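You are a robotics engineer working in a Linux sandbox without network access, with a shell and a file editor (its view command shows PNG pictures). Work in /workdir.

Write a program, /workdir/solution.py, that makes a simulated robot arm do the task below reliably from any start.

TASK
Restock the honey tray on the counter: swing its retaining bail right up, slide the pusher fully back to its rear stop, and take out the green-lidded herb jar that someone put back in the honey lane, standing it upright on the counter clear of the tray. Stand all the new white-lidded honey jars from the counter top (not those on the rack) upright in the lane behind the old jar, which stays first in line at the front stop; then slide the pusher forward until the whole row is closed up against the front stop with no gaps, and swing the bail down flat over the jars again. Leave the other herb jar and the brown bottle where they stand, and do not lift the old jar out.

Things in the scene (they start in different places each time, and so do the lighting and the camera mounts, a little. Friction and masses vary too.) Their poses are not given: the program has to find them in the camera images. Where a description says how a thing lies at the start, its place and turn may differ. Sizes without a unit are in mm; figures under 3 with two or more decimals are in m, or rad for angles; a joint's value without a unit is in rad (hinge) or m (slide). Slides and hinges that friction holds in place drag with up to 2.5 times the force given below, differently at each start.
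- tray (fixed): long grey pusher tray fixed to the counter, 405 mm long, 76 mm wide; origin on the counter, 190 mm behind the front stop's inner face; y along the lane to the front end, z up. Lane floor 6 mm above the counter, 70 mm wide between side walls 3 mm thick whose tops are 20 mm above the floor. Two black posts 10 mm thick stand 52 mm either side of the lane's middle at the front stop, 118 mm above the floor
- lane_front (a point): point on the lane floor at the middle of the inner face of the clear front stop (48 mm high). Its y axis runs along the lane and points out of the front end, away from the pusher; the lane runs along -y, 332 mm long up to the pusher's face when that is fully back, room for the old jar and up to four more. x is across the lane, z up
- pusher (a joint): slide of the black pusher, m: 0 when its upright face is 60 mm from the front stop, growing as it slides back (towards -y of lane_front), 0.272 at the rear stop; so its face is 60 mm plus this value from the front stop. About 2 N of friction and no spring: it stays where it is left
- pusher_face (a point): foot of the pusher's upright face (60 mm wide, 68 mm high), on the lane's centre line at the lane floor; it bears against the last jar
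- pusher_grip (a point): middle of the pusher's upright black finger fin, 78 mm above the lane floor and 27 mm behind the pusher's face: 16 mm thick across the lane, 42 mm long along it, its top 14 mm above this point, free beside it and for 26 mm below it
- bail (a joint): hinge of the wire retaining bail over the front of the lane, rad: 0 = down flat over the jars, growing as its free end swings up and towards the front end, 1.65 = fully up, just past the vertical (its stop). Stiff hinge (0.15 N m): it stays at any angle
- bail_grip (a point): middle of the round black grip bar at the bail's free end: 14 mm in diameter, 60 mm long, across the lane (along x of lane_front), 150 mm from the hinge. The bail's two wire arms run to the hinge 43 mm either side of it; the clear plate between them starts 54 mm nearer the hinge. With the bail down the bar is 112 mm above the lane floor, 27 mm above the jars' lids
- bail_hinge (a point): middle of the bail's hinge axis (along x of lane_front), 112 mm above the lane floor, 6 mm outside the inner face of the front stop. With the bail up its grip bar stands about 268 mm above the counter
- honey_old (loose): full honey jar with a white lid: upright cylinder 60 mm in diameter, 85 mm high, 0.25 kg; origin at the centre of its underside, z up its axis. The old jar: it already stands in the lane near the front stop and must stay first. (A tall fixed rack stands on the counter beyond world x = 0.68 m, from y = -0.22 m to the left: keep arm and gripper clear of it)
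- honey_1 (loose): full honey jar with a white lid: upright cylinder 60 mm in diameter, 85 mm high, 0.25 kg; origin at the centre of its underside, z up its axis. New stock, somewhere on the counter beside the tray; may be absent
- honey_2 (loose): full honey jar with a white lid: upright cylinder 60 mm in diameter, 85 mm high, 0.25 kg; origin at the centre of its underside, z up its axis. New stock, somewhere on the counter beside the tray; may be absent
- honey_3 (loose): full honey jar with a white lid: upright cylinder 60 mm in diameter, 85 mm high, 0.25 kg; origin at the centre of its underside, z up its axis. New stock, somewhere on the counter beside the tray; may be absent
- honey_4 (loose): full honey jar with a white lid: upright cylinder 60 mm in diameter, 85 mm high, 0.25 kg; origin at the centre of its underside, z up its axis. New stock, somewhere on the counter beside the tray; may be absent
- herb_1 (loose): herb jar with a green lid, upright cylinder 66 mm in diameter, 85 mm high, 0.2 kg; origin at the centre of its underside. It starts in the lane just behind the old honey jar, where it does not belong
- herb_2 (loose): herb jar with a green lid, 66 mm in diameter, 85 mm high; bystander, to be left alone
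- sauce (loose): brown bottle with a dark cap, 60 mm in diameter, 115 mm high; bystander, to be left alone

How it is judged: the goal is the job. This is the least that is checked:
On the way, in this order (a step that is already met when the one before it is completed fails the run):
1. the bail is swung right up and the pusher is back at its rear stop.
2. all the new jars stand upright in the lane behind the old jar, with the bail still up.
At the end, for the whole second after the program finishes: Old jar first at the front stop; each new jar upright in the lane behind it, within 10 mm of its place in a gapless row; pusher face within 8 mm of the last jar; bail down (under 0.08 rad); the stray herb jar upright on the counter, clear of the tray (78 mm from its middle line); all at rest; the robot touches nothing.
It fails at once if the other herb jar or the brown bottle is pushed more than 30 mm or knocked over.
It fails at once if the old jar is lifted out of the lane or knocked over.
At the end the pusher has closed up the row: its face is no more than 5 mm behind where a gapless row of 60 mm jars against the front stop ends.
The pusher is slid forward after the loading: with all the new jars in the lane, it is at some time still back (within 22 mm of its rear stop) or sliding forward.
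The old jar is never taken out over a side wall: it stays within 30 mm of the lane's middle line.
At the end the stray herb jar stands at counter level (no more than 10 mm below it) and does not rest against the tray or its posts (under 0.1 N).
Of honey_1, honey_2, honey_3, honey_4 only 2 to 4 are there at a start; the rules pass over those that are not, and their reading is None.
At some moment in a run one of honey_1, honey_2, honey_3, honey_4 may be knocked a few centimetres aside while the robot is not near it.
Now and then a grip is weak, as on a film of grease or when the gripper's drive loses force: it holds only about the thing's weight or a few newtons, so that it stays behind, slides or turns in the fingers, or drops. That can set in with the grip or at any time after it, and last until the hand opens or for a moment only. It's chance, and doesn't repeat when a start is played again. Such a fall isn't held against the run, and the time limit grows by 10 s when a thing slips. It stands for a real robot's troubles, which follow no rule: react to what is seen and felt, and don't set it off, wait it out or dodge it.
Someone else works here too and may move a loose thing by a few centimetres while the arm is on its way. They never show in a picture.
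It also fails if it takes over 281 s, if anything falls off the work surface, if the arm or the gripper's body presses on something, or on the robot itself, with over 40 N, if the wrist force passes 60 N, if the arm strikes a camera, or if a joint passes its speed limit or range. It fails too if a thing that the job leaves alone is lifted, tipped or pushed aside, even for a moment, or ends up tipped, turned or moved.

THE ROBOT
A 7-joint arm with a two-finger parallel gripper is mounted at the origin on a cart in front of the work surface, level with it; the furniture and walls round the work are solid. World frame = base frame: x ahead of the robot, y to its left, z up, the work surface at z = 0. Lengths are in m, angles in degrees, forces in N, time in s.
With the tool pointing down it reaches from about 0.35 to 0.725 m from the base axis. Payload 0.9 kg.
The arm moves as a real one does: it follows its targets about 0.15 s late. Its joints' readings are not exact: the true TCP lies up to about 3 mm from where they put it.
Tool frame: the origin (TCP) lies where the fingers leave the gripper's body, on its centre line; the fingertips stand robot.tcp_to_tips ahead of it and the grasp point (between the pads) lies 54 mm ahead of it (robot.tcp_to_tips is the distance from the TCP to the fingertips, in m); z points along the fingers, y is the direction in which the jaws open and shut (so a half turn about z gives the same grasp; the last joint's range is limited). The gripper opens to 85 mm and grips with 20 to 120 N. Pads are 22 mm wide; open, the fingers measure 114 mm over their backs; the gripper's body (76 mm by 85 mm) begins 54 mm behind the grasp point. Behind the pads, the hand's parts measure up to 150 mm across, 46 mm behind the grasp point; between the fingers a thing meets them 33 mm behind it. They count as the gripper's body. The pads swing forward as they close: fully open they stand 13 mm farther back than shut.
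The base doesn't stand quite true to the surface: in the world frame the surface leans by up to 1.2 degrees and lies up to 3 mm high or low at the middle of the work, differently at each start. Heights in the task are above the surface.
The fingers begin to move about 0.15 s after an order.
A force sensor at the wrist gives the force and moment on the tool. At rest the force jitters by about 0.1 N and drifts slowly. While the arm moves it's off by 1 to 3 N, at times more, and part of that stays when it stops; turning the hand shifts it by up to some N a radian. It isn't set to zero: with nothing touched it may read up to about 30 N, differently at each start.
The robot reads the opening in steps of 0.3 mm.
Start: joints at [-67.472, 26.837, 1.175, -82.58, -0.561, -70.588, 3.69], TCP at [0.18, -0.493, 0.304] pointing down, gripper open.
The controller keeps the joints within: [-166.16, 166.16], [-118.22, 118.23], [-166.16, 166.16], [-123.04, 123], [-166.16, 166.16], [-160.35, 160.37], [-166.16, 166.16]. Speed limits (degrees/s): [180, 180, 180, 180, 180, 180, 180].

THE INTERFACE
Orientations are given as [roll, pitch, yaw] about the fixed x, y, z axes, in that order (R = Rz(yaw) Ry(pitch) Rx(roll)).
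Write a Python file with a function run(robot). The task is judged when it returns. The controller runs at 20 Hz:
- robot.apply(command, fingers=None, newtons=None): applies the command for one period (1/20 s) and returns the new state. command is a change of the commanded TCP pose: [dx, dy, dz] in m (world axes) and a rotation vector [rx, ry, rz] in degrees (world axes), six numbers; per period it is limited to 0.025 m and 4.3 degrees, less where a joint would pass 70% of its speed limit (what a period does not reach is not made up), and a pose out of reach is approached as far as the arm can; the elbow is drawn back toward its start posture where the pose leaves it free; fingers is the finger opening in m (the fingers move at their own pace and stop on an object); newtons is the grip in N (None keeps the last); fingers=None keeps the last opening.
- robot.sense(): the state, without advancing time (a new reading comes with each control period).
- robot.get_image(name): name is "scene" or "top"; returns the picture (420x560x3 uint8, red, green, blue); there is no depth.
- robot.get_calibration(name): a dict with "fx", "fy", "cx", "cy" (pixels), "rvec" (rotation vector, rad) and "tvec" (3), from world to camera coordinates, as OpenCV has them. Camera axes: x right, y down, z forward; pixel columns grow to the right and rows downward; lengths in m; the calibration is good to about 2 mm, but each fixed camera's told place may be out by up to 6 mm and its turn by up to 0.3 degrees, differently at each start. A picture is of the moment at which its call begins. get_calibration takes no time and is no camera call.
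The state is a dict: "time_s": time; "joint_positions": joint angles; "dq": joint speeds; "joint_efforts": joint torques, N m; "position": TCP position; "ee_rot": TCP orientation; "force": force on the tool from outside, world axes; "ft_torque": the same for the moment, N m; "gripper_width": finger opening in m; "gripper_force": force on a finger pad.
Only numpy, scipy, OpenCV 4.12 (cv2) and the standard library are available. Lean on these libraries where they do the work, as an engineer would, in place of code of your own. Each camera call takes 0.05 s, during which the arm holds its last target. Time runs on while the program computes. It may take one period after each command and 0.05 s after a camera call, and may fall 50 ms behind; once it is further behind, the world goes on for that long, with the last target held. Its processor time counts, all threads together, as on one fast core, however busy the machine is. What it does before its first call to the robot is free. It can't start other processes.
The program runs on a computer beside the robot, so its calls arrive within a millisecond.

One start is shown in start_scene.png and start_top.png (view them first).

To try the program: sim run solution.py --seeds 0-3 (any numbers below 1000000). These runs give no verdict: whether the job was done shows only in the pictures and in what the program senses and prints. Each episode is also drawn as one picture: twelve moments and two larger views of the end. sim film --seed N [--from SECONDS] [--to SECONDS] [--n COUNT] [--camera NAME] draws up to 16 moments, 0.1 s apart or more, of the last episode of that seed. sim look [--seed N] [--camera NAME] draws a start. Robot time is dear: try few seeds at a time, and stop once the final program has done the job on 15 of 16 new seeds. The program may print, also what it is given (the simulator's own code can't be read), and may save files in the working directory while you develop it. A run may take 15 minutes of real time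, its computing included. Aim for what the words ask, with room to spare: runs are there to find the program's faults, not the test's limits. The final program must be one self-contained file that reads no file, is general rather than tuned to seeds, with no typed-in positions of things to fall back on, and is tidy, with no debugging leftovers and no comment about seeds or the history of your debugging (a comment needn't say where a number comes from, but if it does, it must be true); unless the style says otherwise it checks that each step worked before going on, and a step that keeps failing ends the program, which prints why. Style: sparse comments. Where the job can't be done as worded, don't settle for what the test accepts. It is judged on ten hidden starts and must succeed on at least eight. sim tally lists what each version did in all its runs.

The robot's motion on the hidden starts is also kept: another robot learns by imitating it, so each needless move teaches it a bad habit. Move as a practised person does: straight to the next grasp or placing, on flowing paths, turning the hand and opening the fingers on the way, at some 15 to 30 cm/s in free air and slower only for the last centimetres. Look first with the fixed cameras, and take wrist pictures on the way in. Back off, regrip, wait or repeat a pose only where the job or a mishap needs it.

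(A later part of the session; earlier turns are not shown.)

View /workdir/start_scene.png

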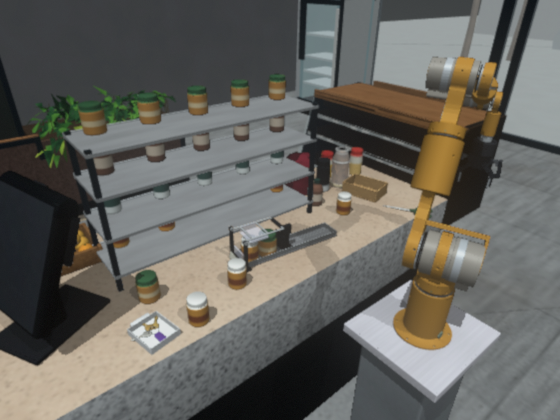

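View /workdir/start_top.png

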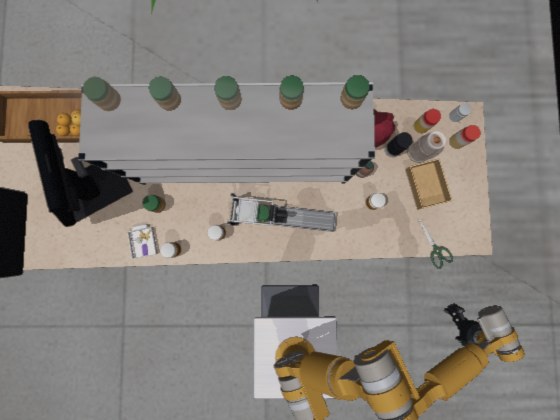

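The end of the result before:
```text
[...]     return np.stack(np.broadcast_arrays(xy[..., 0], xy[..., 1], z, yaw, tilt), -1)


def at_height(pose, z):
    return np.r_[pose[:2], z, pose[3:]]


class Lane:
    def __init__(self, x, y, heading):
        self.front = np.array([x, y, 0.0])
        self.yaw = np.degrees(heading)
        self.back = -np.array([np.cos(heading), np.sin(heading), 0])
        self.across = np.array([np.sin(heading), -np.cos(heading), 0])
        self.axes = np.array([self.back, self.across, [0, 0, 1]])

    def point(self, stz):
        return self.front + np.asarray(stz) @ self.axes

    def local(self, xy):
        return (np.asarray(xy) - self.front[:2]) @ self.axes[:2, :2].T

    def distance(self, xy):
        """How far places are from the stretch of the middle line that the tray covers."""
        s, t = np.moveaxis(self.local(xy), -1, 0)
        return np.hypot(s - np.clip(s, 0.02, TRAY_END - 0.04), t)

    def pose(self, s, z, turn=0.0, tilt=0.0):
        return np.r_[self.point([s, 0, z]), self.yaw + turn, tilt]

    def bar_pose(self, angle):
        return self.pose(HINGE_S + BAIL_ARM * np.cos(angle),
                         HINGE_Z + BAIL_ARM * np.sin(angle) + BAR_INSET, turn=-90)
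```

```bash
cd /workdir; cat > dr.py <<'E'
import pickle,sys,numpy as np
from scipy.spatial.transform import Rotation as R
np.set_printoptions(precision=1,suppress=True,linewidth=200)
for name in sys.argv[1:]:
    log,ims,cal=pickle.load(open('rec/%s.pkl'%name,'rb'))
    p=log[0][0]['position'].copy(); r=R.from_euler('xyz',log[0][0]['ee_rot'],degrees=True)
    still=0;last=-9;out=[]
    for s,c,f,n in log:
        p=p+c[:3]; r=R.from_rotvec(c[3:],degrees=True)*r
        still=still+1 if np.linalg.norm(c[:3])<4e-4 and np.linalg.norm(c[3:])<.05 else 0
        if still==5:
            out.append('%.1f %s %s'%(s['time_s'],(p-s['position'])*1e3,(r*R.from_euler('xyz',s['ee_rot'],degrees=True).inv()).as_rotvec(degrees=True)))
    dq=np.array([abs(np.array(s['dq'])) for s,*_ in log]);k=dq.max(1).argmax()
    print(name,'maxdq',dq[k],log[k][0]['time_s']);print('  '+'\n  '.join(out))
E
python3 dr.py 89950; ls -t rec | head -12; cat src/e_dev.py
```

```bash
cd /workdir; python3 - <<'E'
import pickle,numpy as np
np.set_printoptions(precision=1,suppress=True,linewidth=220)
log,ims,cal=pickle.load(open('rec/89950.pkl','rb'))
p=log[0][0]['position'].copy()
for i,(s,c,f,n) in enumerate(log):
    p=p+c[:3]
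    if s['time_s']<4.6 and i%2==0: print('%.2f'%s['time_s'],s['position']*1e3,(p-s['position'])*1e3,np.array(s['joint_positions']),np.array(s['dq']))
E
```

```text
89950 maxdq [42.   2.2 10.4  0.1 18.7  0.1 98.8] 42.5
  4.2 [ 0.7  0.4 -0.3] [ 0. -0. -0.]
  10.4 [ 0.5  0.3 -0.5] [-0.1 -0.1 -0. ]
  16.4 [-0.1  0.3 -0.7] [-0.1  0.  -0. ]
  23.4 [ 0.1  0.1 -0.5] [-0.1 -0.  -0. ]
  31.4 [-0.5  0.8 -0.7] [-0.1  0.   0.1]
  40.2 [0.2 0.7 1.2] [ 0.2 -0.1  0. ]
  47.5 [ 1.6 -6.1 -0.7] [0.  0.4 2.1]
  53.5 [ 1.4 -6.4  0. ] [ 0.4 -0.1  2.1]
  58.2 [ 0.6 -7.2 -0.6] [0.3 0.  2. ]
  60.5 [ 1.6 -6.4 -0.7] [ 0.4 -0.   2.1]
89950.pkl
35220.pkl
96363.pkl
88817.pkl
82598.pkl
48262.pkl
93169.pkl
89903.pkl
10309.pkl
64347.pkl
28293.pkl
36686.pkl


import pickle, os, traceback, time as _time
np.set_printoptions(precision=4, suppress=True, linewidth=200)
_run = run
FORCE=[];DROPS={}
_carry=Job.carry;NC=[0]
def carry(self,*a,**k):
    NC[0]+=1
    if NC[0] in DROPS: FORCE[:]=[REC.st['time_s']+DROPS[NC[0]]];note('FORCED',FORCE)
    return _carry(self,*a,**k)
Job.carry=carry
SLIPS={};NG=[0];WEAK=[]
_gc=Arm.grip_centred
def gc(self,t):
    r=_gc(self,t);NG[0]+=1
    if NG[0] in SLIPS: a,b=SLIPS[NG[0]];WEAK[:]=[REC.st['time_s']+a,REC.st['time_s']+b];note('WEAK',WEAK)
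    return r
Arm.grip_centred=gc
class Rec:
    def __init__(s, r): s.r=r; s.log=[]; s.ims=[]; s.tcp_to_tips=r.tcp_to_tips; s.st=None
    def sense(s): s.st=s.r.sense(); return s.st
    def apply(s,c,fingers=None,newtons=None):
        if FORCE and FORCE[0]<s.st['time_s']<FORCE[0]+0.12: fingers=0.075
        if WEAK and WEAK[0]<s.st['time_s']<WEAK[1] and fingers==0: fingers=0.018
        s.st=s.r.apply(c,fingers=fingers,newtons=newtons); s.log.append((s.st,np.array(c),fingers,newtons)); return s.st
    def get_image(s,n):
        im=s.r.get_image(n); s.ims.append((n,s.st,im)); return im
    def get_calibration(s,n): return s.r.get_calibration(n)
def note(*a):
    print("%.2f"%REC.st['time_s'],*[round(float(x),4) if isinstance(x,(float,np.floating)) else (np.array(x) if isinstance(x,list) else x) for x in a])
def run(robot):
    global REC
    REC=Rec(robot)
    try: _run(REC)
    except Exception: print(traceback.format_exc())
    cal={n:robot.get_calibration(n) for n in('top','scene')}
    REC.sense();REC.get_image('top');REC.get_image('scene')
    name='rec/%05d.pkl'%(int(abs(cal['top']['tvec'][0])*1e7)%100000)
    print(name,len(REC.ims),"pictures"); REC.ims=REC.ims[:2]+REC.ims[2:][-68:]; pickle.dump((REC.log,REC.ims,cal),open(name,'wb'))
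```

```text
0.05 [ 180.4 -492.8  303.3] [-0.   0.1  0. ] [-67.5  26.9   1.2 -82.6  -0.6 -70.6   3.7] [-0.1  0.1 -0.1 -0.1 -0.3 -0.1  0.2]
0.55 [ 180.5 -493.1  304.1] [ 1.6  3.7 -1.3] [-67.5  26.8   1.2 -82.6  -0.6 -70.5   3.7] [ 0.2 -0.6  0.1 -0.6  0.   0.9 -0.1]
0.65 [ 181.1 -491.3  303.7] [ 6.2 11.8 -2.3] [-67.3  26.6   1.2 -83.   -0.6 -70.3   3.7] [ 3.7 -3.6  0.1 -7.5 -0.1  3.7  0. ]
0.75 [ 184.6 -484.   302.4] [11.4 20.8 -3.3] [-66.7  26.    1.2 -84.2  -0.6 -69.7   3.7] [  9.9  -8.7  -0.  -17.2   0.    8.    0.1]
0.85 [ 191.3 -470.6  300.5] [16.5 29.5 -4.5] [-65.4  24.9   1.2 -86.4  -0.6 -68.7   3.7] [ 16.3 -13.7   0.1 -25.9   0.1  11.9   0. ]
0.95 [ 201.4 -451.4  297.9] [18.5 33.3 -5.2] [-63.5  23.3   1.3 -89.3  -0.6 -67.4   3.7] [ 21.2 -16.7   2.6 -30.8  -0.1  14.3   0.9]
1.05 [ 213.5 -429.2  294.9] [18.6 34.1 -5.5] [-61.2  21.6   1.6 -92.4  -0.6 -65.9   3.9] [ 23.6 -16.8   3.4 -30.7  -0.8  14.    3.3]
1.15 [ 225.7 -406.3  291.8] [18.5 34.3 -5.7] [-58.8  20.    2.  -95.4  -0.7 -64.6   4.4] [ 24.8 -15.5   3.9 -29.   -1.1  13.4   4.7]
1.25 [ 238.  -383.4  288.6] [18.5 34.3 -5.7] [-56.3  18.5   2.4 -98.1  -0.8 -63.3   5. ] [ 25.5 -14.3   5.  -26.8  -1.   12.6   6.6]
1.35 [ 250.2 -360.4  285.4] [18.5 34.4 -5.7] [ -53.7   17.1    2.9 -100.7   -0.9  -62.1    5.7] [ 26.5 -12.7   5.6 -24.4  -1.1  11.6   8.2]
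1.45 [ 262.4 -337.5  282.1] [18.4 34.4 -5.7] [ -51.    15.9    3.5 -103.    -1.1  -61.     6.7] [ 27.3 -11.3   6.3 -22.2  -1.2  10.8   9.8]
1.55 [ 274.6 -314.5  278.8] [18.4 34.4 -5.7] [ -48.3   14.9    4.2 -105.1   -1.2  -59.9    7.8] [ 28.2  -9.8   6.7 -19.7  -1.2   9.7  11.1]
1.65 [ 286.8 -291.6  275.6] [18.4 34.5 -5.7] [ -45.4   14.     4.9 -107.    -1.3  -59.     9.1] [ 28.8  -8.1   7.4 -17.3  -1.5   9.1  12.5]
1.75 [ 299.  -268.6  272.3] [18.4 34.6 -5.7] [ -42.5   13.3    5.7 -108.6   -1.5  -58.1   10.4] [ 29.3  -6.3   8.4 -14.9  -1.5   8.5  13.6]
1.85 [ 311.1 -245.7  269.1] [18.4 34.6 -5.7] [ -39.5   12.7    6.6 -109.9   -1.7  -57.3   12. ] [ 30.   -4.3   8.7 -12.2  -1.8   7.7  14.5]
1.95 [ 323.3 -222.8  265.8] [18.4 34.7 -5.8] [ -36.5   12.4    7.5 -111.    -1.9  -56.6   13.6] [30.2 -2.4  9.3 -9.7 -2.3  7.  15.5]
2.05 [ 335.5 -199.9  262.6] [18.4 34.8 -5.8] [ -33.5   12.3    8.4 -111.8   -2.1  -55.9   15.2] [30.2 -0.2  9.2 -6.8 -2.5  6.4 16.1]
2.15 [ 347.7 -177.   259.8] [18.4 34.9 -6.3] [ -30.4   12.3    9.3 -112.4   -2.4  -55.3   16.9] [30.4  0.1  9.4 -4.3 -3.   5.7 16.3]
2.25 [ 359.9 -154.1  257.9] [18.3 35.  -7.7] [ -27.4   12.3   10.2 -112.7   -2.7  -54.8   18.7] [30.5  2.6  9.1 -1.4 -3.3  4.8 16. ]
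2.35 [ 372.  -131.1  254.9] [18.5 35.1 -7.9] [ -24.4   12.8   11.1 -112.7   -3.1  -54.4   20.4] [30.2  5.7  9.   0.2 -4.   3.9 16. ]
2.45 [ 382.5 -107.9  250.6] [20.1 34.8 -6.9] [ -21.3   13.4   12.  -112.7   -3.5  -54.    22.1] [29.9  7.8  8.4  2.1 -4.4  2.8 15.3]
2.55 [394.2 -85.  247.1] [20.6 35.  -6.6] [ -18.4   14.3   12.8 -112.2   -4.   -53.8   23.6] [29.4  9.6  7.9  6.8 -5.2  2.1 14.4]
2.65 [406.5 -62.3 243.9] [20.5 35.2 -6.7] [ -15.5   15.4   13.5 -111.4   -4.5  -53.6   25.1] [28.8 11.1  7.2  9.6 -5.8  0.7 13.8]
2.75 [418.7 -39.5 240.7] [20.4 35.4 -6.8] [ -12.6   16.6   14.2 -110.3   -5.1  -53.6   26.5] [28.1 13.2  6.7 12.  -6.2 -0.  12.3]
2.85 [431.4 -16.6 237.5] [19.9 35.5 -7.1] [  -9.9   17.9   14.9 -108.9   -5.8  -53.6   27.7] [27.1 14.2  6.2 14.7 -6.5  0.1 10.8]
2.95 [444.1   6.3 234.3] [19.2 35.3 -7.9] [  -7.2   19.5   15.5 -107.3   -6.5  -53.7   28.8] [26.1 16.   5.5 17.3 -7.2 -2.6  9.4]
3.05 [456.2  29.  230.5] [16.7 30.6 -8.6] [  -4.7   21.1   16.  -105.6   -7.2  -54.    29.7] [24.5 17.2  4.5 18.  -6.8 -2.2  7.1]
3.15 [466.7  49.1 226.2] [12.  21.7 -9.1] [  -2.5   22.7   16.3 -103.9   -7.8  -54.1   30.3] [20.1 15.3  1.8 15.  -5.3 -0.6  4.4]
3.25 [473.8  63.7 221.2] [  6.1   9.3 -14.4] [  -0.7   24.1   16.3 -102.6   -8.2  -54.1   30.6] [14.3 12.8 -0.1  8.7 -3.6  0.3  2.1]
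3.35 [477.5  72.1 213. ] [  2.4   0.9 -12.3] [   0.4   25.3   16.1 -102.3   -8.4  -53.4   30.7] [ 8.7 11.  -6.4 -0.3 -0.9 11.3  0.2]
3.45 [479.6  72.7 205.4] [ 0.4  0.2 -8.9] [   1.1   26.2   15.3 -102.3   -8.5  -52.4   30.7] [ 5.9  7.1 -8.4 -0.  -0.3  8.2  0. ]
3.55 [481.   72.1 200.6] [-1.1  0.8 -8.2] [   1.6   26.8   14.5 -102.3   -8.5  -51.7   30.6] [ 5.1  4.8 -7.  -1.3  0.1  6.8 -2.2]
3.65 [481.   72.1 195.9] [-1.   0.9 -7.8] [   2.2   27.3   13.8 -102.5   -8.3  -51.    30.4] [ 5.3  4.2 -6.7 -2.   3.   6.6 -2.2]
3.75 [480.6  72.3 191.3] [-0.6  0.6 -7.3] [   2.7   27.7   13.2 -102.7   -8.   -50.4   30.2] [ 4.8  4.6 -6.6 -1.8  2.3  6.4 -2. ]
3.85 [480.3  72.5 186.8] [-0.4  0.5 -7. ] [   3.1   28.2   12.5 -102.8   -7.8  -49.7   29.9] [ 4.7  4.3 -6.3 -1.3  2.4  6.2 -1.8]
3.95 [480.2  72.6 182.5] [-0.3  0.4 -6.4] [   3.6   28.6   11.9 -103.    -7.6  -49.1   29.7] [ 4.5  4.4 -6.  -1.4  2.1  6.3 -2. ]
4.05 [480.1  72.6 178.5] [-0.1  0.3 -3.5] [   4.    29.    11.3 -103.1   -7.4  -48.5   29.5] [ 4.   3.8 -5.6 -0.6  2.5  4.7 -2.2]
4.15 [479.8  72.6 176.1] [ 0.1  0.3 -1.1] [   4.4   29.3   10.8 -103.1   -7.1  -48.2   29.3] [ 3.5  1.3 -4.9  0.2  2.7  1.5 -2.4]
4.25 [479.2  72.6 175.3] [ 0.7  0.4 -0.3] [   4.7   29.4   10.3 -103.1   -6.8  -48.2   29. ] [ 3.3  0.6 -4.5  0.3  2.9  0.4 -2.6]
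4.35 [478.5  72.2 174.9] [1.4 0.7 0.1] [   5.1   29.4    9.9 -103.1   -6.6  -48.1   28.8] [ 2.5  0.3 -4.9  0.5  1.   0.1 -2.4]
4.45 [478.   68.8 175.1] [ 1.3  1.2 -0.1] [   5.3   29.4    9.2 -103.1   -6.5  -48.2   28.5] [ 2.2  0.4 -5.3  0.5  2.3  0.6 -2.6]
4.55 [477.7  66.6 175.2] [ 1.  -0.2 -0.2] [   5.4   29.4    8.8 -103.    -6.2  -48.3   28.1] [ 0.8  0.1 -2.6  0.4  4.8  0.9 -5.5]
```

```bash
cd /workdir; python3 - <<'E'
import pickle,numpy as np
from scipy.spatial.transform import Rotation as R
np.set_printoptions(precision=1,suppress=True,linewidth=220)
log,ims,cal=pickle.load(open('rec/89950.pkl','rb'))
p=log[0][0]['position'].copy()
for i,(s,c,f,n) in enumerate(log):
    p=p+c[:3]
    if 40.9<s['time_s']<45.6: print('%.2f'%s['time_s'],s['position']*1e3,(p-s['position'])*1e3,c[:3]*1e3,c[3:],np.array(s['joint_positions'])[[0,2,4,6]],np.array(s['dq'])[[0,2,4,6]])
E
python3 dr.py $(ls -t rec | head -14 | sed 's/.pkl//') | awk '/maxdq/{if(l)print l; print} {l=$0} END{print l}'
```

```text
40.95 [487.9 299.7 207.9] [-10.2   1.5  24.2] [-5.8  0.3  5.7] [-0.   0.   1.8] [ 47.4 -16.    0.7  95.2] [-0.1  4.9 -9.1 -7.1]
41.00 [486.1 299.5 217.5] [-16.    2.   18.7] [-7.7  0.3  4.2] [0.  0.  2.4] [ 47.4 -15.7   0.3  94.7] [  0.2   6.1  -9.4 -13. ]
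41.05 [483.4 299.5 225.9] [-22.1   2.4  12.9] [-8.7  0.4  2.5] [-0.   0.   2.7] [ 47.5 -15.4  -0.2  93.9] [  3.4   6.7 -11.  -19.5]
41.10 [478.1 299.2 232.1] [-25.5   3.    7.8] [-8.8  0.3  1.2] [-0.  -0.   2.8] [ 47.7 -15.   -0.8  92.8] [  7.    7.5 -10.8 -25. ]
41.15 [470.5 298.9 236.3] [-26.8   3.5   3.9] [-8.8  0.3  0.3] [0.  0.  2.8] [ 48.1 -14.6  -1.3  91.4] [  9.1   8.5 -11.1 -28.6]
41.20 [462.4 299.3 238.9] [-27.1   2.7   1.3] [-8.5 -0.5  0. ] [-0.  -0.   2.8] [ 48.6 -14.2  -1.9  89.9] [ 10.1   8.9 -11.1 -30.8]
41.25 [453.8 299.6 240.4] [-26.3   0.7  -0.2] [-7.8 -1.7 -0. ] [-0.   0.   2.9] [ 49.1 -13.7  -2.5  88.3] [ 10.2   9.4 -11.  -32.9]
41.30 [445.1 299.6 241.1] [-24.8  -2.1  -0.9] [-7.1 -2.8  0. ] [-0. -0.  3.] [ 49.6 -13.3  -3.   86.5] [  9.    9.5 -10.6 -35.7]
41.35 [436.8 298.9 241.3] [-22.8  -5.3  -1.2] [-6.3 -3.9  0. ] [0. 0. 3.] [ 50.  -12.8  -3.5  84.6] [  6.8   9.5 -10.7 -39. ]
41.40 [429.1 297.1 241.4] [-20.6  -8.5  -1.3] [-5.6 -5.  -0. ] [-0.  0.  3.] [ 50.3 -12.3  -4.   82.6] [  3.9   9.5 -10.3 -42.6]
41.45 [422.  294.3 241.5] [-18.4 -11.5  -1.3] [-4.8 -5.8 -0. ] [ 0. -0.  3.] [ 50.4 -11.8  -4.5  80.3] [  0.5   9.5  -9.7 -46.1]
41.50 [415.5 290.6 241.5] [-16.  -14.5  -1.4] [-4.1 -6.6  0. ] [-0.  0.  3.] [ 50.4 -11.4  -5.   77.9] [ -0.6   9.1  -9.1 -49.4]
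41.55 [409.4 286.5 241.6] [-13.3 -17.6  -1.4] [-3.4 -7.3  0. ] [0.  0.  2.9] [ 50.2 -10.9  -5.4  75.3] [ -4.6   9.3  -7.6 -52.7]
41.60 [404.3 281.2 241.6] [-11.  -20.2  -1.4] [-2.8 -7.9  0. ] [-0.   0.   2.9] [ 49.9 -10.4  -5.8  72.5] [ -8.5   9.4  -6.8 -55.9]
41.65 [400.  274.9 241.6] [ -9.  -22.2  -1.4] [-2.3 -8.4  0. ] [-0.   0.   2.8] [ 49.4 -10.   -6.1  69.6] [-12.    9.   -5.8 -58.8]
41.70 [396.6 267.6 241.6] [ -7.3 -23.7  -1.5] [-1.8 -8.7  0. ] [-0.   0.   2.8] [48.7 -9.5 -6.3 66.5] [-15.3   8.9  -4.4 -61.7]
41.75 [393.8 259.7 241.7] [ -6.2 -24.7  -1.5] [-1.7 -8.8 -0. ] [-0.  -0.   2.8] [47.9 -9.1 -6.5 63.3] [-18.2   8.6  -2.7 -64.2]
41.80 [391.5 251.4 241.7] [ -5.3 -25.2  -1.5] [-1.4 -8.8 -0. ] [0.  0.  2.8] [46.9 -8.6 -6.6 59.9] [-20.6   8.5  -1.3 -66.6]
41.85 [389.5 242.8 241.7] [ -4.5 -25.4  -1.5] [-1.1 -8.8  0. ] [-0.  -0.   2.8] [45.8 -8.2 -6.6 56.5] [-23.    8.8  -0.2 -69.1]
41.90 [388.  233.9 241.7] [ -3.6 -25.4  -1.6] [-0.7 -8.8 -0. ] [0.  0.  2.8] [44.6 -7.8 -6.6 52.9] [-24.8   8.9  -0.1 -71.9]
41.95 [386.9 224.8 241.9] [ -2.9 -25.1  -1.7] [-0.4 -8.8  0. ] [0.  0.  2.8] [43.3 -7.3 -6.6 49.1] [-26.8   9.1   0.8 -74.7]
42.00 [386.  215.9 241.9] [ -2.  -25.   -1.8] [ 0.  -8.8  0. ] [-0.   0.   2.8] [41.9 -6.8 -6.4 45.2] [-28.8   9.3   5.7 -77.7]
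42.05 [385.3 207.1 241.9] [ -0.9 -25.   -1.7] [ 0.4 -8.8 -0. ] [0.  0.  2.8] [40.4 -6.4 -6.1 41.2] [-30.5   9.8   7.6 -80.7]
42.10 [384.9 198.2 241.9] [  0.8 -29.3  -1.7] [  1.3 -13.1   0. ] [-0.   0.   4.2] [38.8 -5.9 -5.6 37. ] [-32.8  10.2   9.3 -85.6]
42.20 [385.2 180.2 241.9] [  2.4 -24.4  -1.7] [  2.  -13.1   0. ] [ 0.  -0.   4.2] [35.3 -4.8 -4.6 28.3] [-31.4   9.1   9.1 -71.3]
42.25 [385.8 172.8 241.9] [  3.7 -25.6  -1.7] [ 1.8 -8.7  0. ] [-0.  -0.   2.8] [33.8 -4.3 -4.  24.4] [-32.4   9.8  12.3 -81.5]
42.30 [386.8 165.3 241.9] [  4.8 -26.8  -1.7] [ 2.2 -8.6  0. ] [-0.   0.   2.8] [32.1 -3.8 -3.3 20. ] [-36.4  11.2  14.6 -88.6]
42.35 [388.1 157.2 241.9] [  6.  -27.2  -1.7] [ 2.5 -8.6  0. ] [-0.   0.   2.8] [30.2 -3.3 -2.5 15.4] [-39.1  11.   16.1 -92.7]
42.40 [389.9 148.6 241.8] [  7.1 -27.2  -1.6] [ 2.8 -8.5  0. ] [-0.   0.   2.8] [28.2 -2.7 -1.7 10.6] [-40.4  10.7  17.4 -95.2]
42.45 [392.  140.  241.8] [  7.9 -27.1  -1.7] [ 2.9 -8.5  0. ] [0.  0.  2.8] [26.1 -2.2 -0.8  5.7] [-41.1  10.5  18.  -96.8]
42.50 [394.7 131.5 241.9] [  9.6 -31.3  -1.7] [  4.4 -12.7   0. ] [-0.   0.   4.2] [24.  -1.7  0.1  0.7] [-42.   10.4  18.7 -98.8]
42.60 [399.4 113.9 240.8] [  9.4 -26.4  -0.7] [  4.4 -12.7   0. ] [ 0.  -0.   4.2] [19.8 -0.6  1.9 -8.9] [-35.7   9.   13.7 -76.5]
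42.65 [400.9 106.8 240.5] [ 10.8 -27.7  -0.3] [ 3.  -8.4  0. ] [-0.   0.   2.8] [ 18.1  -0.2   2.6 -13. ] [-34.8   9.4  14.9 -84.1]
42.70 [403.1  99.6 240.7] [ 11.6 -29.   -0.6] [ 3.  -8.4  0. ] [ 0.  -0.   2.8] [ 16.3   0.3   3.4 -17.5] [-38.2  10.6  15.8 -89.4]
42.75 [405.9  91.9 241.6] [ 11.8 -29.7  -1.4] [ 3.  -8.4  0. ] [-0.   0.   2.8] [ 14.4   0.9   4.2 -22.1] [-39.5  10.   15.4 -91.4]
42.80 [409.   83.8 242.3] [ 11.8 -30.   -2.1] [ 3.  -8.4  0. ] [-0.   0.   2.8] [ 12.4   1.3   5.  -26.8] [-39.5   9.4  14.6 -92.1]
42.85 [412.1  75.4 242.7] [ 11.8 -30.   -2.5] [ 3.1 -8.4 -0. ] [-0.  -0.   2.8] [ 10.4   1.8   5.7 -31.5] [-39.    9.1  13.7 -91.4]
42.90 [415.1  66.9 242.7] [ 11.8 -29.9  -2.6] [ 3.1 -8.4  0. ] [-0.   0.   2.8] [  8.5   2.3   6.3 -36.2] [-38.1   8.9  12.5 -90.1]
42.95 [418.   58.5 242.7] [ 11.9 -29.9  -2.6] [ 3.1 -8.4  0. ] [-0.   0.   2.8] [  6.6   2.7   6.9 -40.7] [-37.1   8.9  11.  -88.5]
43.00 [421.1  50.2 242.7] [ 12.  -29.8  -2.5] [ 3.1 -8.3  0. ] [-0.   0.   2.8] [  4.8   3.1   7.4 -45.2] [-36.3   8.6   9.3 -86.6]
43.05 [424.1  41.8 242.7] [ 12.  -29.8  -2.5] [ 3.1 -8.3  0. ] [-0.  -0.   2.8] [  3.    3.6   7.9 -49.6] [-35.6   8.7   7.9 -84.8]
43.10 [427.2  33.5 242.7] [ 12.1 -29.7  -2.7] [ 3.1 -8.3 -0.2] [0.  0.  2.8] [  1.2   4.    8.2 -53.9] [-34.3   8.5   6.3 -82.7]
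43.15 [430.3  25.2 242.7] [ 12.1 -29.7  -3.4] [ 3.1 -8.3 -0.7] [ 0.  -0.   2.8] [ -0.5   4.4   8.5 -58. ] [-33.5   8.5   5.1 -80.7]
43.20 [433.4  16.9 242.6] [ 12.1 -29.6  -4.7] [ 3.1 -8.2 -1.4] [-0.   0.   2.8] [ -2.1   4.9   8.7 -62.1] [-32.3   8.5   3.1 -79.1]
43.25 [436.6   8.6 242.3] [ 12.  -29.5  -6.7] [ 3.1 -8.1 -2.4] [-0.   0.   2.7] [ -3.7   5.3   8.9 -66.1] [-31.1   8.7   1.8 -77. ]
43.30 [439.7   0.4 241.4] [ 11.8 -28.9  -9.6] [ 2.9 -7.7 -3.8] [-0.   0.   2.6] [ -5.2   5.7   8.9 -70. ] [-30.2   8.5   0.3 -74.9]
43.35 [442.9  -7.8 239.8] [ 11.  -27.1 -13.2] [ 2.4 -6.2 -5.2] [ 0.  -0.   2.1] [ -6.7   6.1   8.9 -73.7] [-28.5   8.2  -0.2 -71.7]
43.40 [446.  -15.4 237.1] [  9.6 -23.8 -17.1] [ 1.7 -4.4 -6.5] [-0.   0.   1.5] [ -8.1   6.5   8.9 -77.2] [-25.7   7.5  -0.3 -65.2]
43.45 [448.9 -22.3 233.2] [  7.8 -19.5 -21.4] [ 1.  -2.6 -8.3] [-0.   0.   0.9] [ -9.3   6.9   8.9 -80.3] [-21.5   6.3  -0.  -55.3]
43.50 [450.7 -27.8 227.9] [  6.1 -14.6 -26.8] [  0.2  -0.5 -10.7] [-0.  -0.   0.2] [-10.2   7.1   8.9 -82.9] [-15.7   4.4  -0.1 -43.4]
43.55 [452.2 -31.9 221.1] [  4.6 -10.5 -30. ] [ -0.   0. -10.] [ 0. -0.  0.] [-10.8   7.3   8.9 -84.7] [ -9.3   1.8   0.1 -31. ]
43.60 [454.7 -34.7 213.4] [  2.1  -7.6 -30.3] [ 0.  0. -8.] [-0.  0. -0.] [-11.2   7.3   8.9 -86. ] [ -4.2  -0.   -0.1 -20.8]
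43.65 [455.9 -36.1 204.7] [  0.9  -6.2 -27.6] [-0.  0. -6.] [0. 0. 0.] [-11.3   7.3   8.9 -86.9] [ -1.   -0.    0.1 -14. ]
43.70 [456.  -36.5 196. ] [  0.8  -5.9 -22.9] [ 0.  0. -4.] [-0. -0. -0.] [-11.3   7.3   8.9 -87.5] [ -0.2   0.    0.3 -10. ]
43.75 [455.8 -36.4 188.4] [  1.   -5.9 -17.7] [ 0.   0.  -2.4] [0. 0. 0.] [-11.3   7.3   9.  -87.9] [-0.2 -0.1  2.1 -6.9]
43.80 [455.7 -36.3 182.5] [  1.1  -6.  -13.8] [ 0.   0.  -2.1] [-0. -0. -0.] [-11.3   7.3   9.1 -88.3] [-0.1 -1.1  3.1 -5.4]
43.85 [455.7 -36.5 178. ] [  1.1  -5.9 -11.4] [ 0.  -0.  -2.1] [0. 0. 0.] [-11.3   7.2   9.3 -88.5] [ 1.  -2.7  2.9 -4.1]
43.90 [455.8 -36.8 174.5] [  1.1  -5.6 -10.1] [ 0.   0.  -2.1] [-0.  0. -0.] [-11.2   7.1   9.4 -88.7] [ 1.7 -3.1  2.4 -3.5]
43.95 [455.8 -36.9 171.6] [ 1.  -5.4 -9.3] [ 0.   0.  -2.1] [0. 0. 0.] [-11.1   6.9   9.6 -88.9] [ 2.3 -2.9  2.4 -3. ]
44.00 [455.8 -36.9 169. ] [ 1.  -5.5 -8.7] [ 0.   0.  -2.1] [-0. -0. -0.] [-11.    6.8   9.7 -89. ] [ 2.1 -2.3  2.2 -2.9]
44.05 [455.8 -36.7 166.5] [ 1.1 -5.7 -8.3] [ 0.   0.  -2.1] [0. 0. 0.] [-10.9   6.7   9.8 -89.1] [ 2.  -2.1  2.1 -2.6]
44.10 [455.7 -36.5 164. ] [ 1.1 -5.9 -7.9] [ 0.   0.  -2.1] [-0. -0. -0.] [-10.8   6.6   9.9 -89.3] [ 2.  -2.1  2.1 -2.6]
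44.15 [455.6 -36.3 161.6] [ 1.2 -6.  -7.6] [ 0.   0.  -2.1] [0. 0. 0.] [-10.7   6.5  10.  -89.4] [ 1.6 -1.9  2.  -2.4]
44.20 [455.6 -36.2 159.3] [ 1.3 -6.2 -7.4] [ 0.   0.  -2.1] [-0. -0. -0.] [-10.6   6.4  10.1 -89.5] [ 1.4 -1.7  2.  -2.4]
44.25 [455.5 -36.1 157. ] [ 1.3 -6.2 -7.2] [ 0.   0.  -2.1] [0. 0. 0.] [-10.5   6.3  10.2 -89.6] [ 1.3 -1.7  1.8 -2.4]
44.30 [455.5 -36.1 154.7] [ 1.4 -6.3 -7. ] [-0.  -0.  -2.1] [ 0. -0.  0.] [-10.5   6.2  10.3 -89.8] [ 1.4 -1.7  1.8 -2.4]
44.35 [455.4 -36.  152.5] [ 1.4 -6.3 -6.9] [ 0.   0.  -2.1] [-0.  0. -0.] [-10.4   6.1  10.4 -89.9] [ 1.2 -1.4  1.7 -2.6]
44.40 [455.4 -36.  150.3] [ 1.4 -6.4 -6.9] [ 0.   0.  -2.1] [ 0.  0. -0.] [-10.3   6.1  10.4 -90. ] [ 1.  -1.3  1.7 -2.2]
44.45 [455.4 -36.  148.2] [ 1.4 -6.4 -6.8] [-0.   0.  -2.1] [-0. -0. -0.] [-10.3   6.   10.5 -90.1] [ 1.  -1.4  1.6 -2.3]
44.50 [455.4 -36.  146. ] [ 1.5 -6.4 -6.7] [ 0.  -0.  -2.1] [ 0. -0.  0.] [-10.2   5.9  10.6 -90.3] [ 1.  -1.2  1.8 -2.2]
44.55 [455.4 -36.  143.9] [ 1.5 -6.4 -6.4] [-0.   0.  -1.8] [-0.  0. -0.] [-10.2   5.8  10.7 -90.4] [ 1.  -1.3  1.7 -2.4]
44.60 [455.3 -36.  141.8] [ 1.5 -6.4 -5.7] [ 0.   0.  -1.4] [0. 0. 0.] [-10.1   5.8  10.8 -90.5] [ 0.9 -1.3  1.6 -2.1]
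44.65 [455.3 -36.  139.9] [ 1.5 -6.4 -5.1] [ 0.   0.  -1.3] [-0. -0. -0.] [-10.1   5.7  10.9 -90.6] [ 0.9 -1.4  1.6 -2.1]
44.70 [455.3 -36.  138.1] [ 1.6 -6.4 -4.7] [ 0.   0.  -1.3] [0. 0. 0.] [-10.1   5.7  10.9 -90.7] [ 0.9 -1.2  1.6 -1.9]
44.75 [455.3 -36.  136.6] [ 1.6 -6.4 -4.6] [ 0.   0.  -1.3] [-0. -0. -0.] [-10.    5.6  11.  -90.8] [ 0.8 -1.1  1.4 -2. ]
44.80 [455.3 -36.  135.2] [ 1.5 -6.4 -4.5] [ 0.  -0.  -1.3] [0. 0. 0.] [-10.    5.6  11.1 -90.9] [ 0.8 -1.1  1.3 -1.8]
44.85 [455.3 -36.  133.9] [ 1.5 -6.4 -4.5] [ 0.   0.  -1.3] [-0.  0. -0.] [ -9.9   5.5  11.2 -91. ] [ 0.8 -1.1  1.7 -1.8]
44.90 [455.3 -36.  132.5] [ 1.5 -6.4 -4.5] [ 0.   0.  -1.3] [0. 0. 0.] [ -9.9   5.4  11.2 -91.1] [ 0.7 -1.2  1.5 -1.9]
44.95 [455.4 -36.  131.2] [ 1.5 -6.4 -4.5] [ 0.   0.  -1.3] [-0. -0. -0.] [ -9.9   5.4  11.3 -91.2] [ 0.7 -0.9  1.1 -1.6]
45.00 [455.3 -36.  129.8] [ 1.5 -6.4 -4.5] [ 0.   0.  -1.3] [0. 0. 0.] [ -9.8   5.3  11.4 -91.3] [ 0.8 -0.9  1.3 -1.8]
45.05 [455.3 -36.  128.5] [ 1.5 -6.4 -4.5] [ 0.   0.  -1.3] [-0. -0. -0.] [ -9.8   5.3  11.4 -91.3] [ 0.8 -1.2  1.3 -1.7]
45.10 [455.5 -35.8 127.4] [ 1.4 -6.5 -4.8] [ 0.   0.  -1.3] [0. 0. 0.] [ -9.7   5.3  11.5 -91.4] [ 0.8 -0.4  3.3 -1.4]
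45.15 [455.5 -35.3 127.1] [ 0.3 -0.5  0.3] [-1.   6.5  4.8] [-0. -0. -0.] [ -9.7   5.2  11.6 -91.5] [ 1.2 -1.2  0.7 -0.2]
45.20 [455.5 -35.  127.1] [ 0.3 -0.8  0.3] [0. 0. 0.] [0. 0. 0.] [ -9.6   5.1  11.6 -91.5] [ 4.7 -2.6 -0.3  1.5]
45.25 [455.9 -34.1 127.1] [-0.1 -1.7  0.3] [0. 0. 0.] [-0. -0. -0.] [ -9.3   5.   11.6 -91.3] [ 5.6 -2.8 -0.1  3. ]
45.30 [456.1 -33.  127.1] [-0.3 -2.8  0.3] [0. 0. 0.] [0. 0. 0.] [ -9.    4.9  11.6 -91.2] [ 4.1 -1.6  0.6  1.6]
45.35 [455.5 -31.3 126.8] [ 0.4 -4.6  0.7] [0. 0. 0.] [-0. -0. -0.] [ -8.9   4.9  11.8 -91.2] [3.3 0.  2.9 1. ]
45.40 [454.8 -30.  126.4] [ 1.  -5.9  2.2] [0.  0.  1.2] [0. 0. 0.] [ -8.7   4.9  11.9 -91.1] [ 2.  -0.2  0.9  0.4]
45.45 [454.6 -29.5 126.4] [ 1.2 -6.3  5. ] [0.  0.  2.8] [-0. -0. -0.] [ -8.6   4.8  11.9 -91.1] [ 1.4 -1.3  0.7  0.4]
45.50 [454.2 -29.4 126.9] [ 1.7 -6.4  9.4] [0.  0.  4.9] [0. 0. 0.] [ -8.6   4.8  11.9 -91.1] [ 1.2 -1.5  0.4  0.6]
45.55 [453.1 -29.3 128.5] [ 2.7 -6.5 14.6] [0.  0.  6.9] [-0. -0. -0.] [ -8.5   4.7  11.9 -91. ] [ 1.1 -1.8 -0.1  1.5]
89950 maxdq [42.   2.2 10.4  0.1 18.7  0.1 98.8] 42.5
  60.5 [ 1.6 -6.4 -0.7] [ 0.4 -0.   2.1]
35220 maxdq [17.6  5.3  5.2 15.8  1.7 10.  65.6] 7.8167
  60.1 [-1.1  0.1 -1.3] [0.  0.1 0. ]
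96363 maxdq [19.7  1.5  4.2  8.7  1.7  6.9 67.5] 7.85
  58.7 [-0.1  0.2 -0.2] [0. 0. 0.]
88817 maxdq [17.3  6.6  2.1 10.6  0.1  4.7 69.5] 40.6667
  42.5 [-0.1  0.2 -0.2] [0. 0. 0.]
82598 maxdq [21.   0.   3.5  0.   1.   0.1 71.7] 42.5583
  44.2 [-0.1  0.1 -0.3] [0. 0. 0.]
48262 maxdq [19.2  3.5  2.8  5.   0.8  1.9 71.1] 123.0917
  124.8 [-0.1  0.2 -0.3] [0. 0. 0.]
93169 maxdq [18.9  0.1  2.8  0.2  0.4  0.1 72.9] 12.125
  127.0 [-0.1  0.1 -0.3] [0. 0. 0.]
89903 maxdq [18.7  2.8  6.9  4.6  2.7  1.3 67.3] 13.575
  29.5 [-0.   0.   0.2] [-0.2 -0.1 -0. ]
10309 maxdq [16.2 11.9  2.8 28.5  0.2 16.4 62.6] 8.575
  83.3 [-1.1  0.1 -0.6] [-0.   0.2  0. ]
64347 maxdq [18.8  2.2  3.4 10.1  0.8  7.7 68.6] 8.55
  93.3 [-0.1  0.2 -0.1] [0. 0. 0.]
28293 maxdq [16.6  3.2  1.3 10.5  0.   7.3 69.5] 8.0583
  60.0 [-1.   0.1  0.1] [-0.   0.1  0. ]
Traceback (most recent call last):
  File "/workdir/dr.py", line 5, in <module>
    log,ims,cal=pickle.load(open('rec/%s.pkl'%name,'rb'))
                ~~~~~~~~~~~^^^^^^^^^^^^^^^^^^^^^^^^^^^^^^
_pickle.UnpicklingError: pickle data was truncated
```

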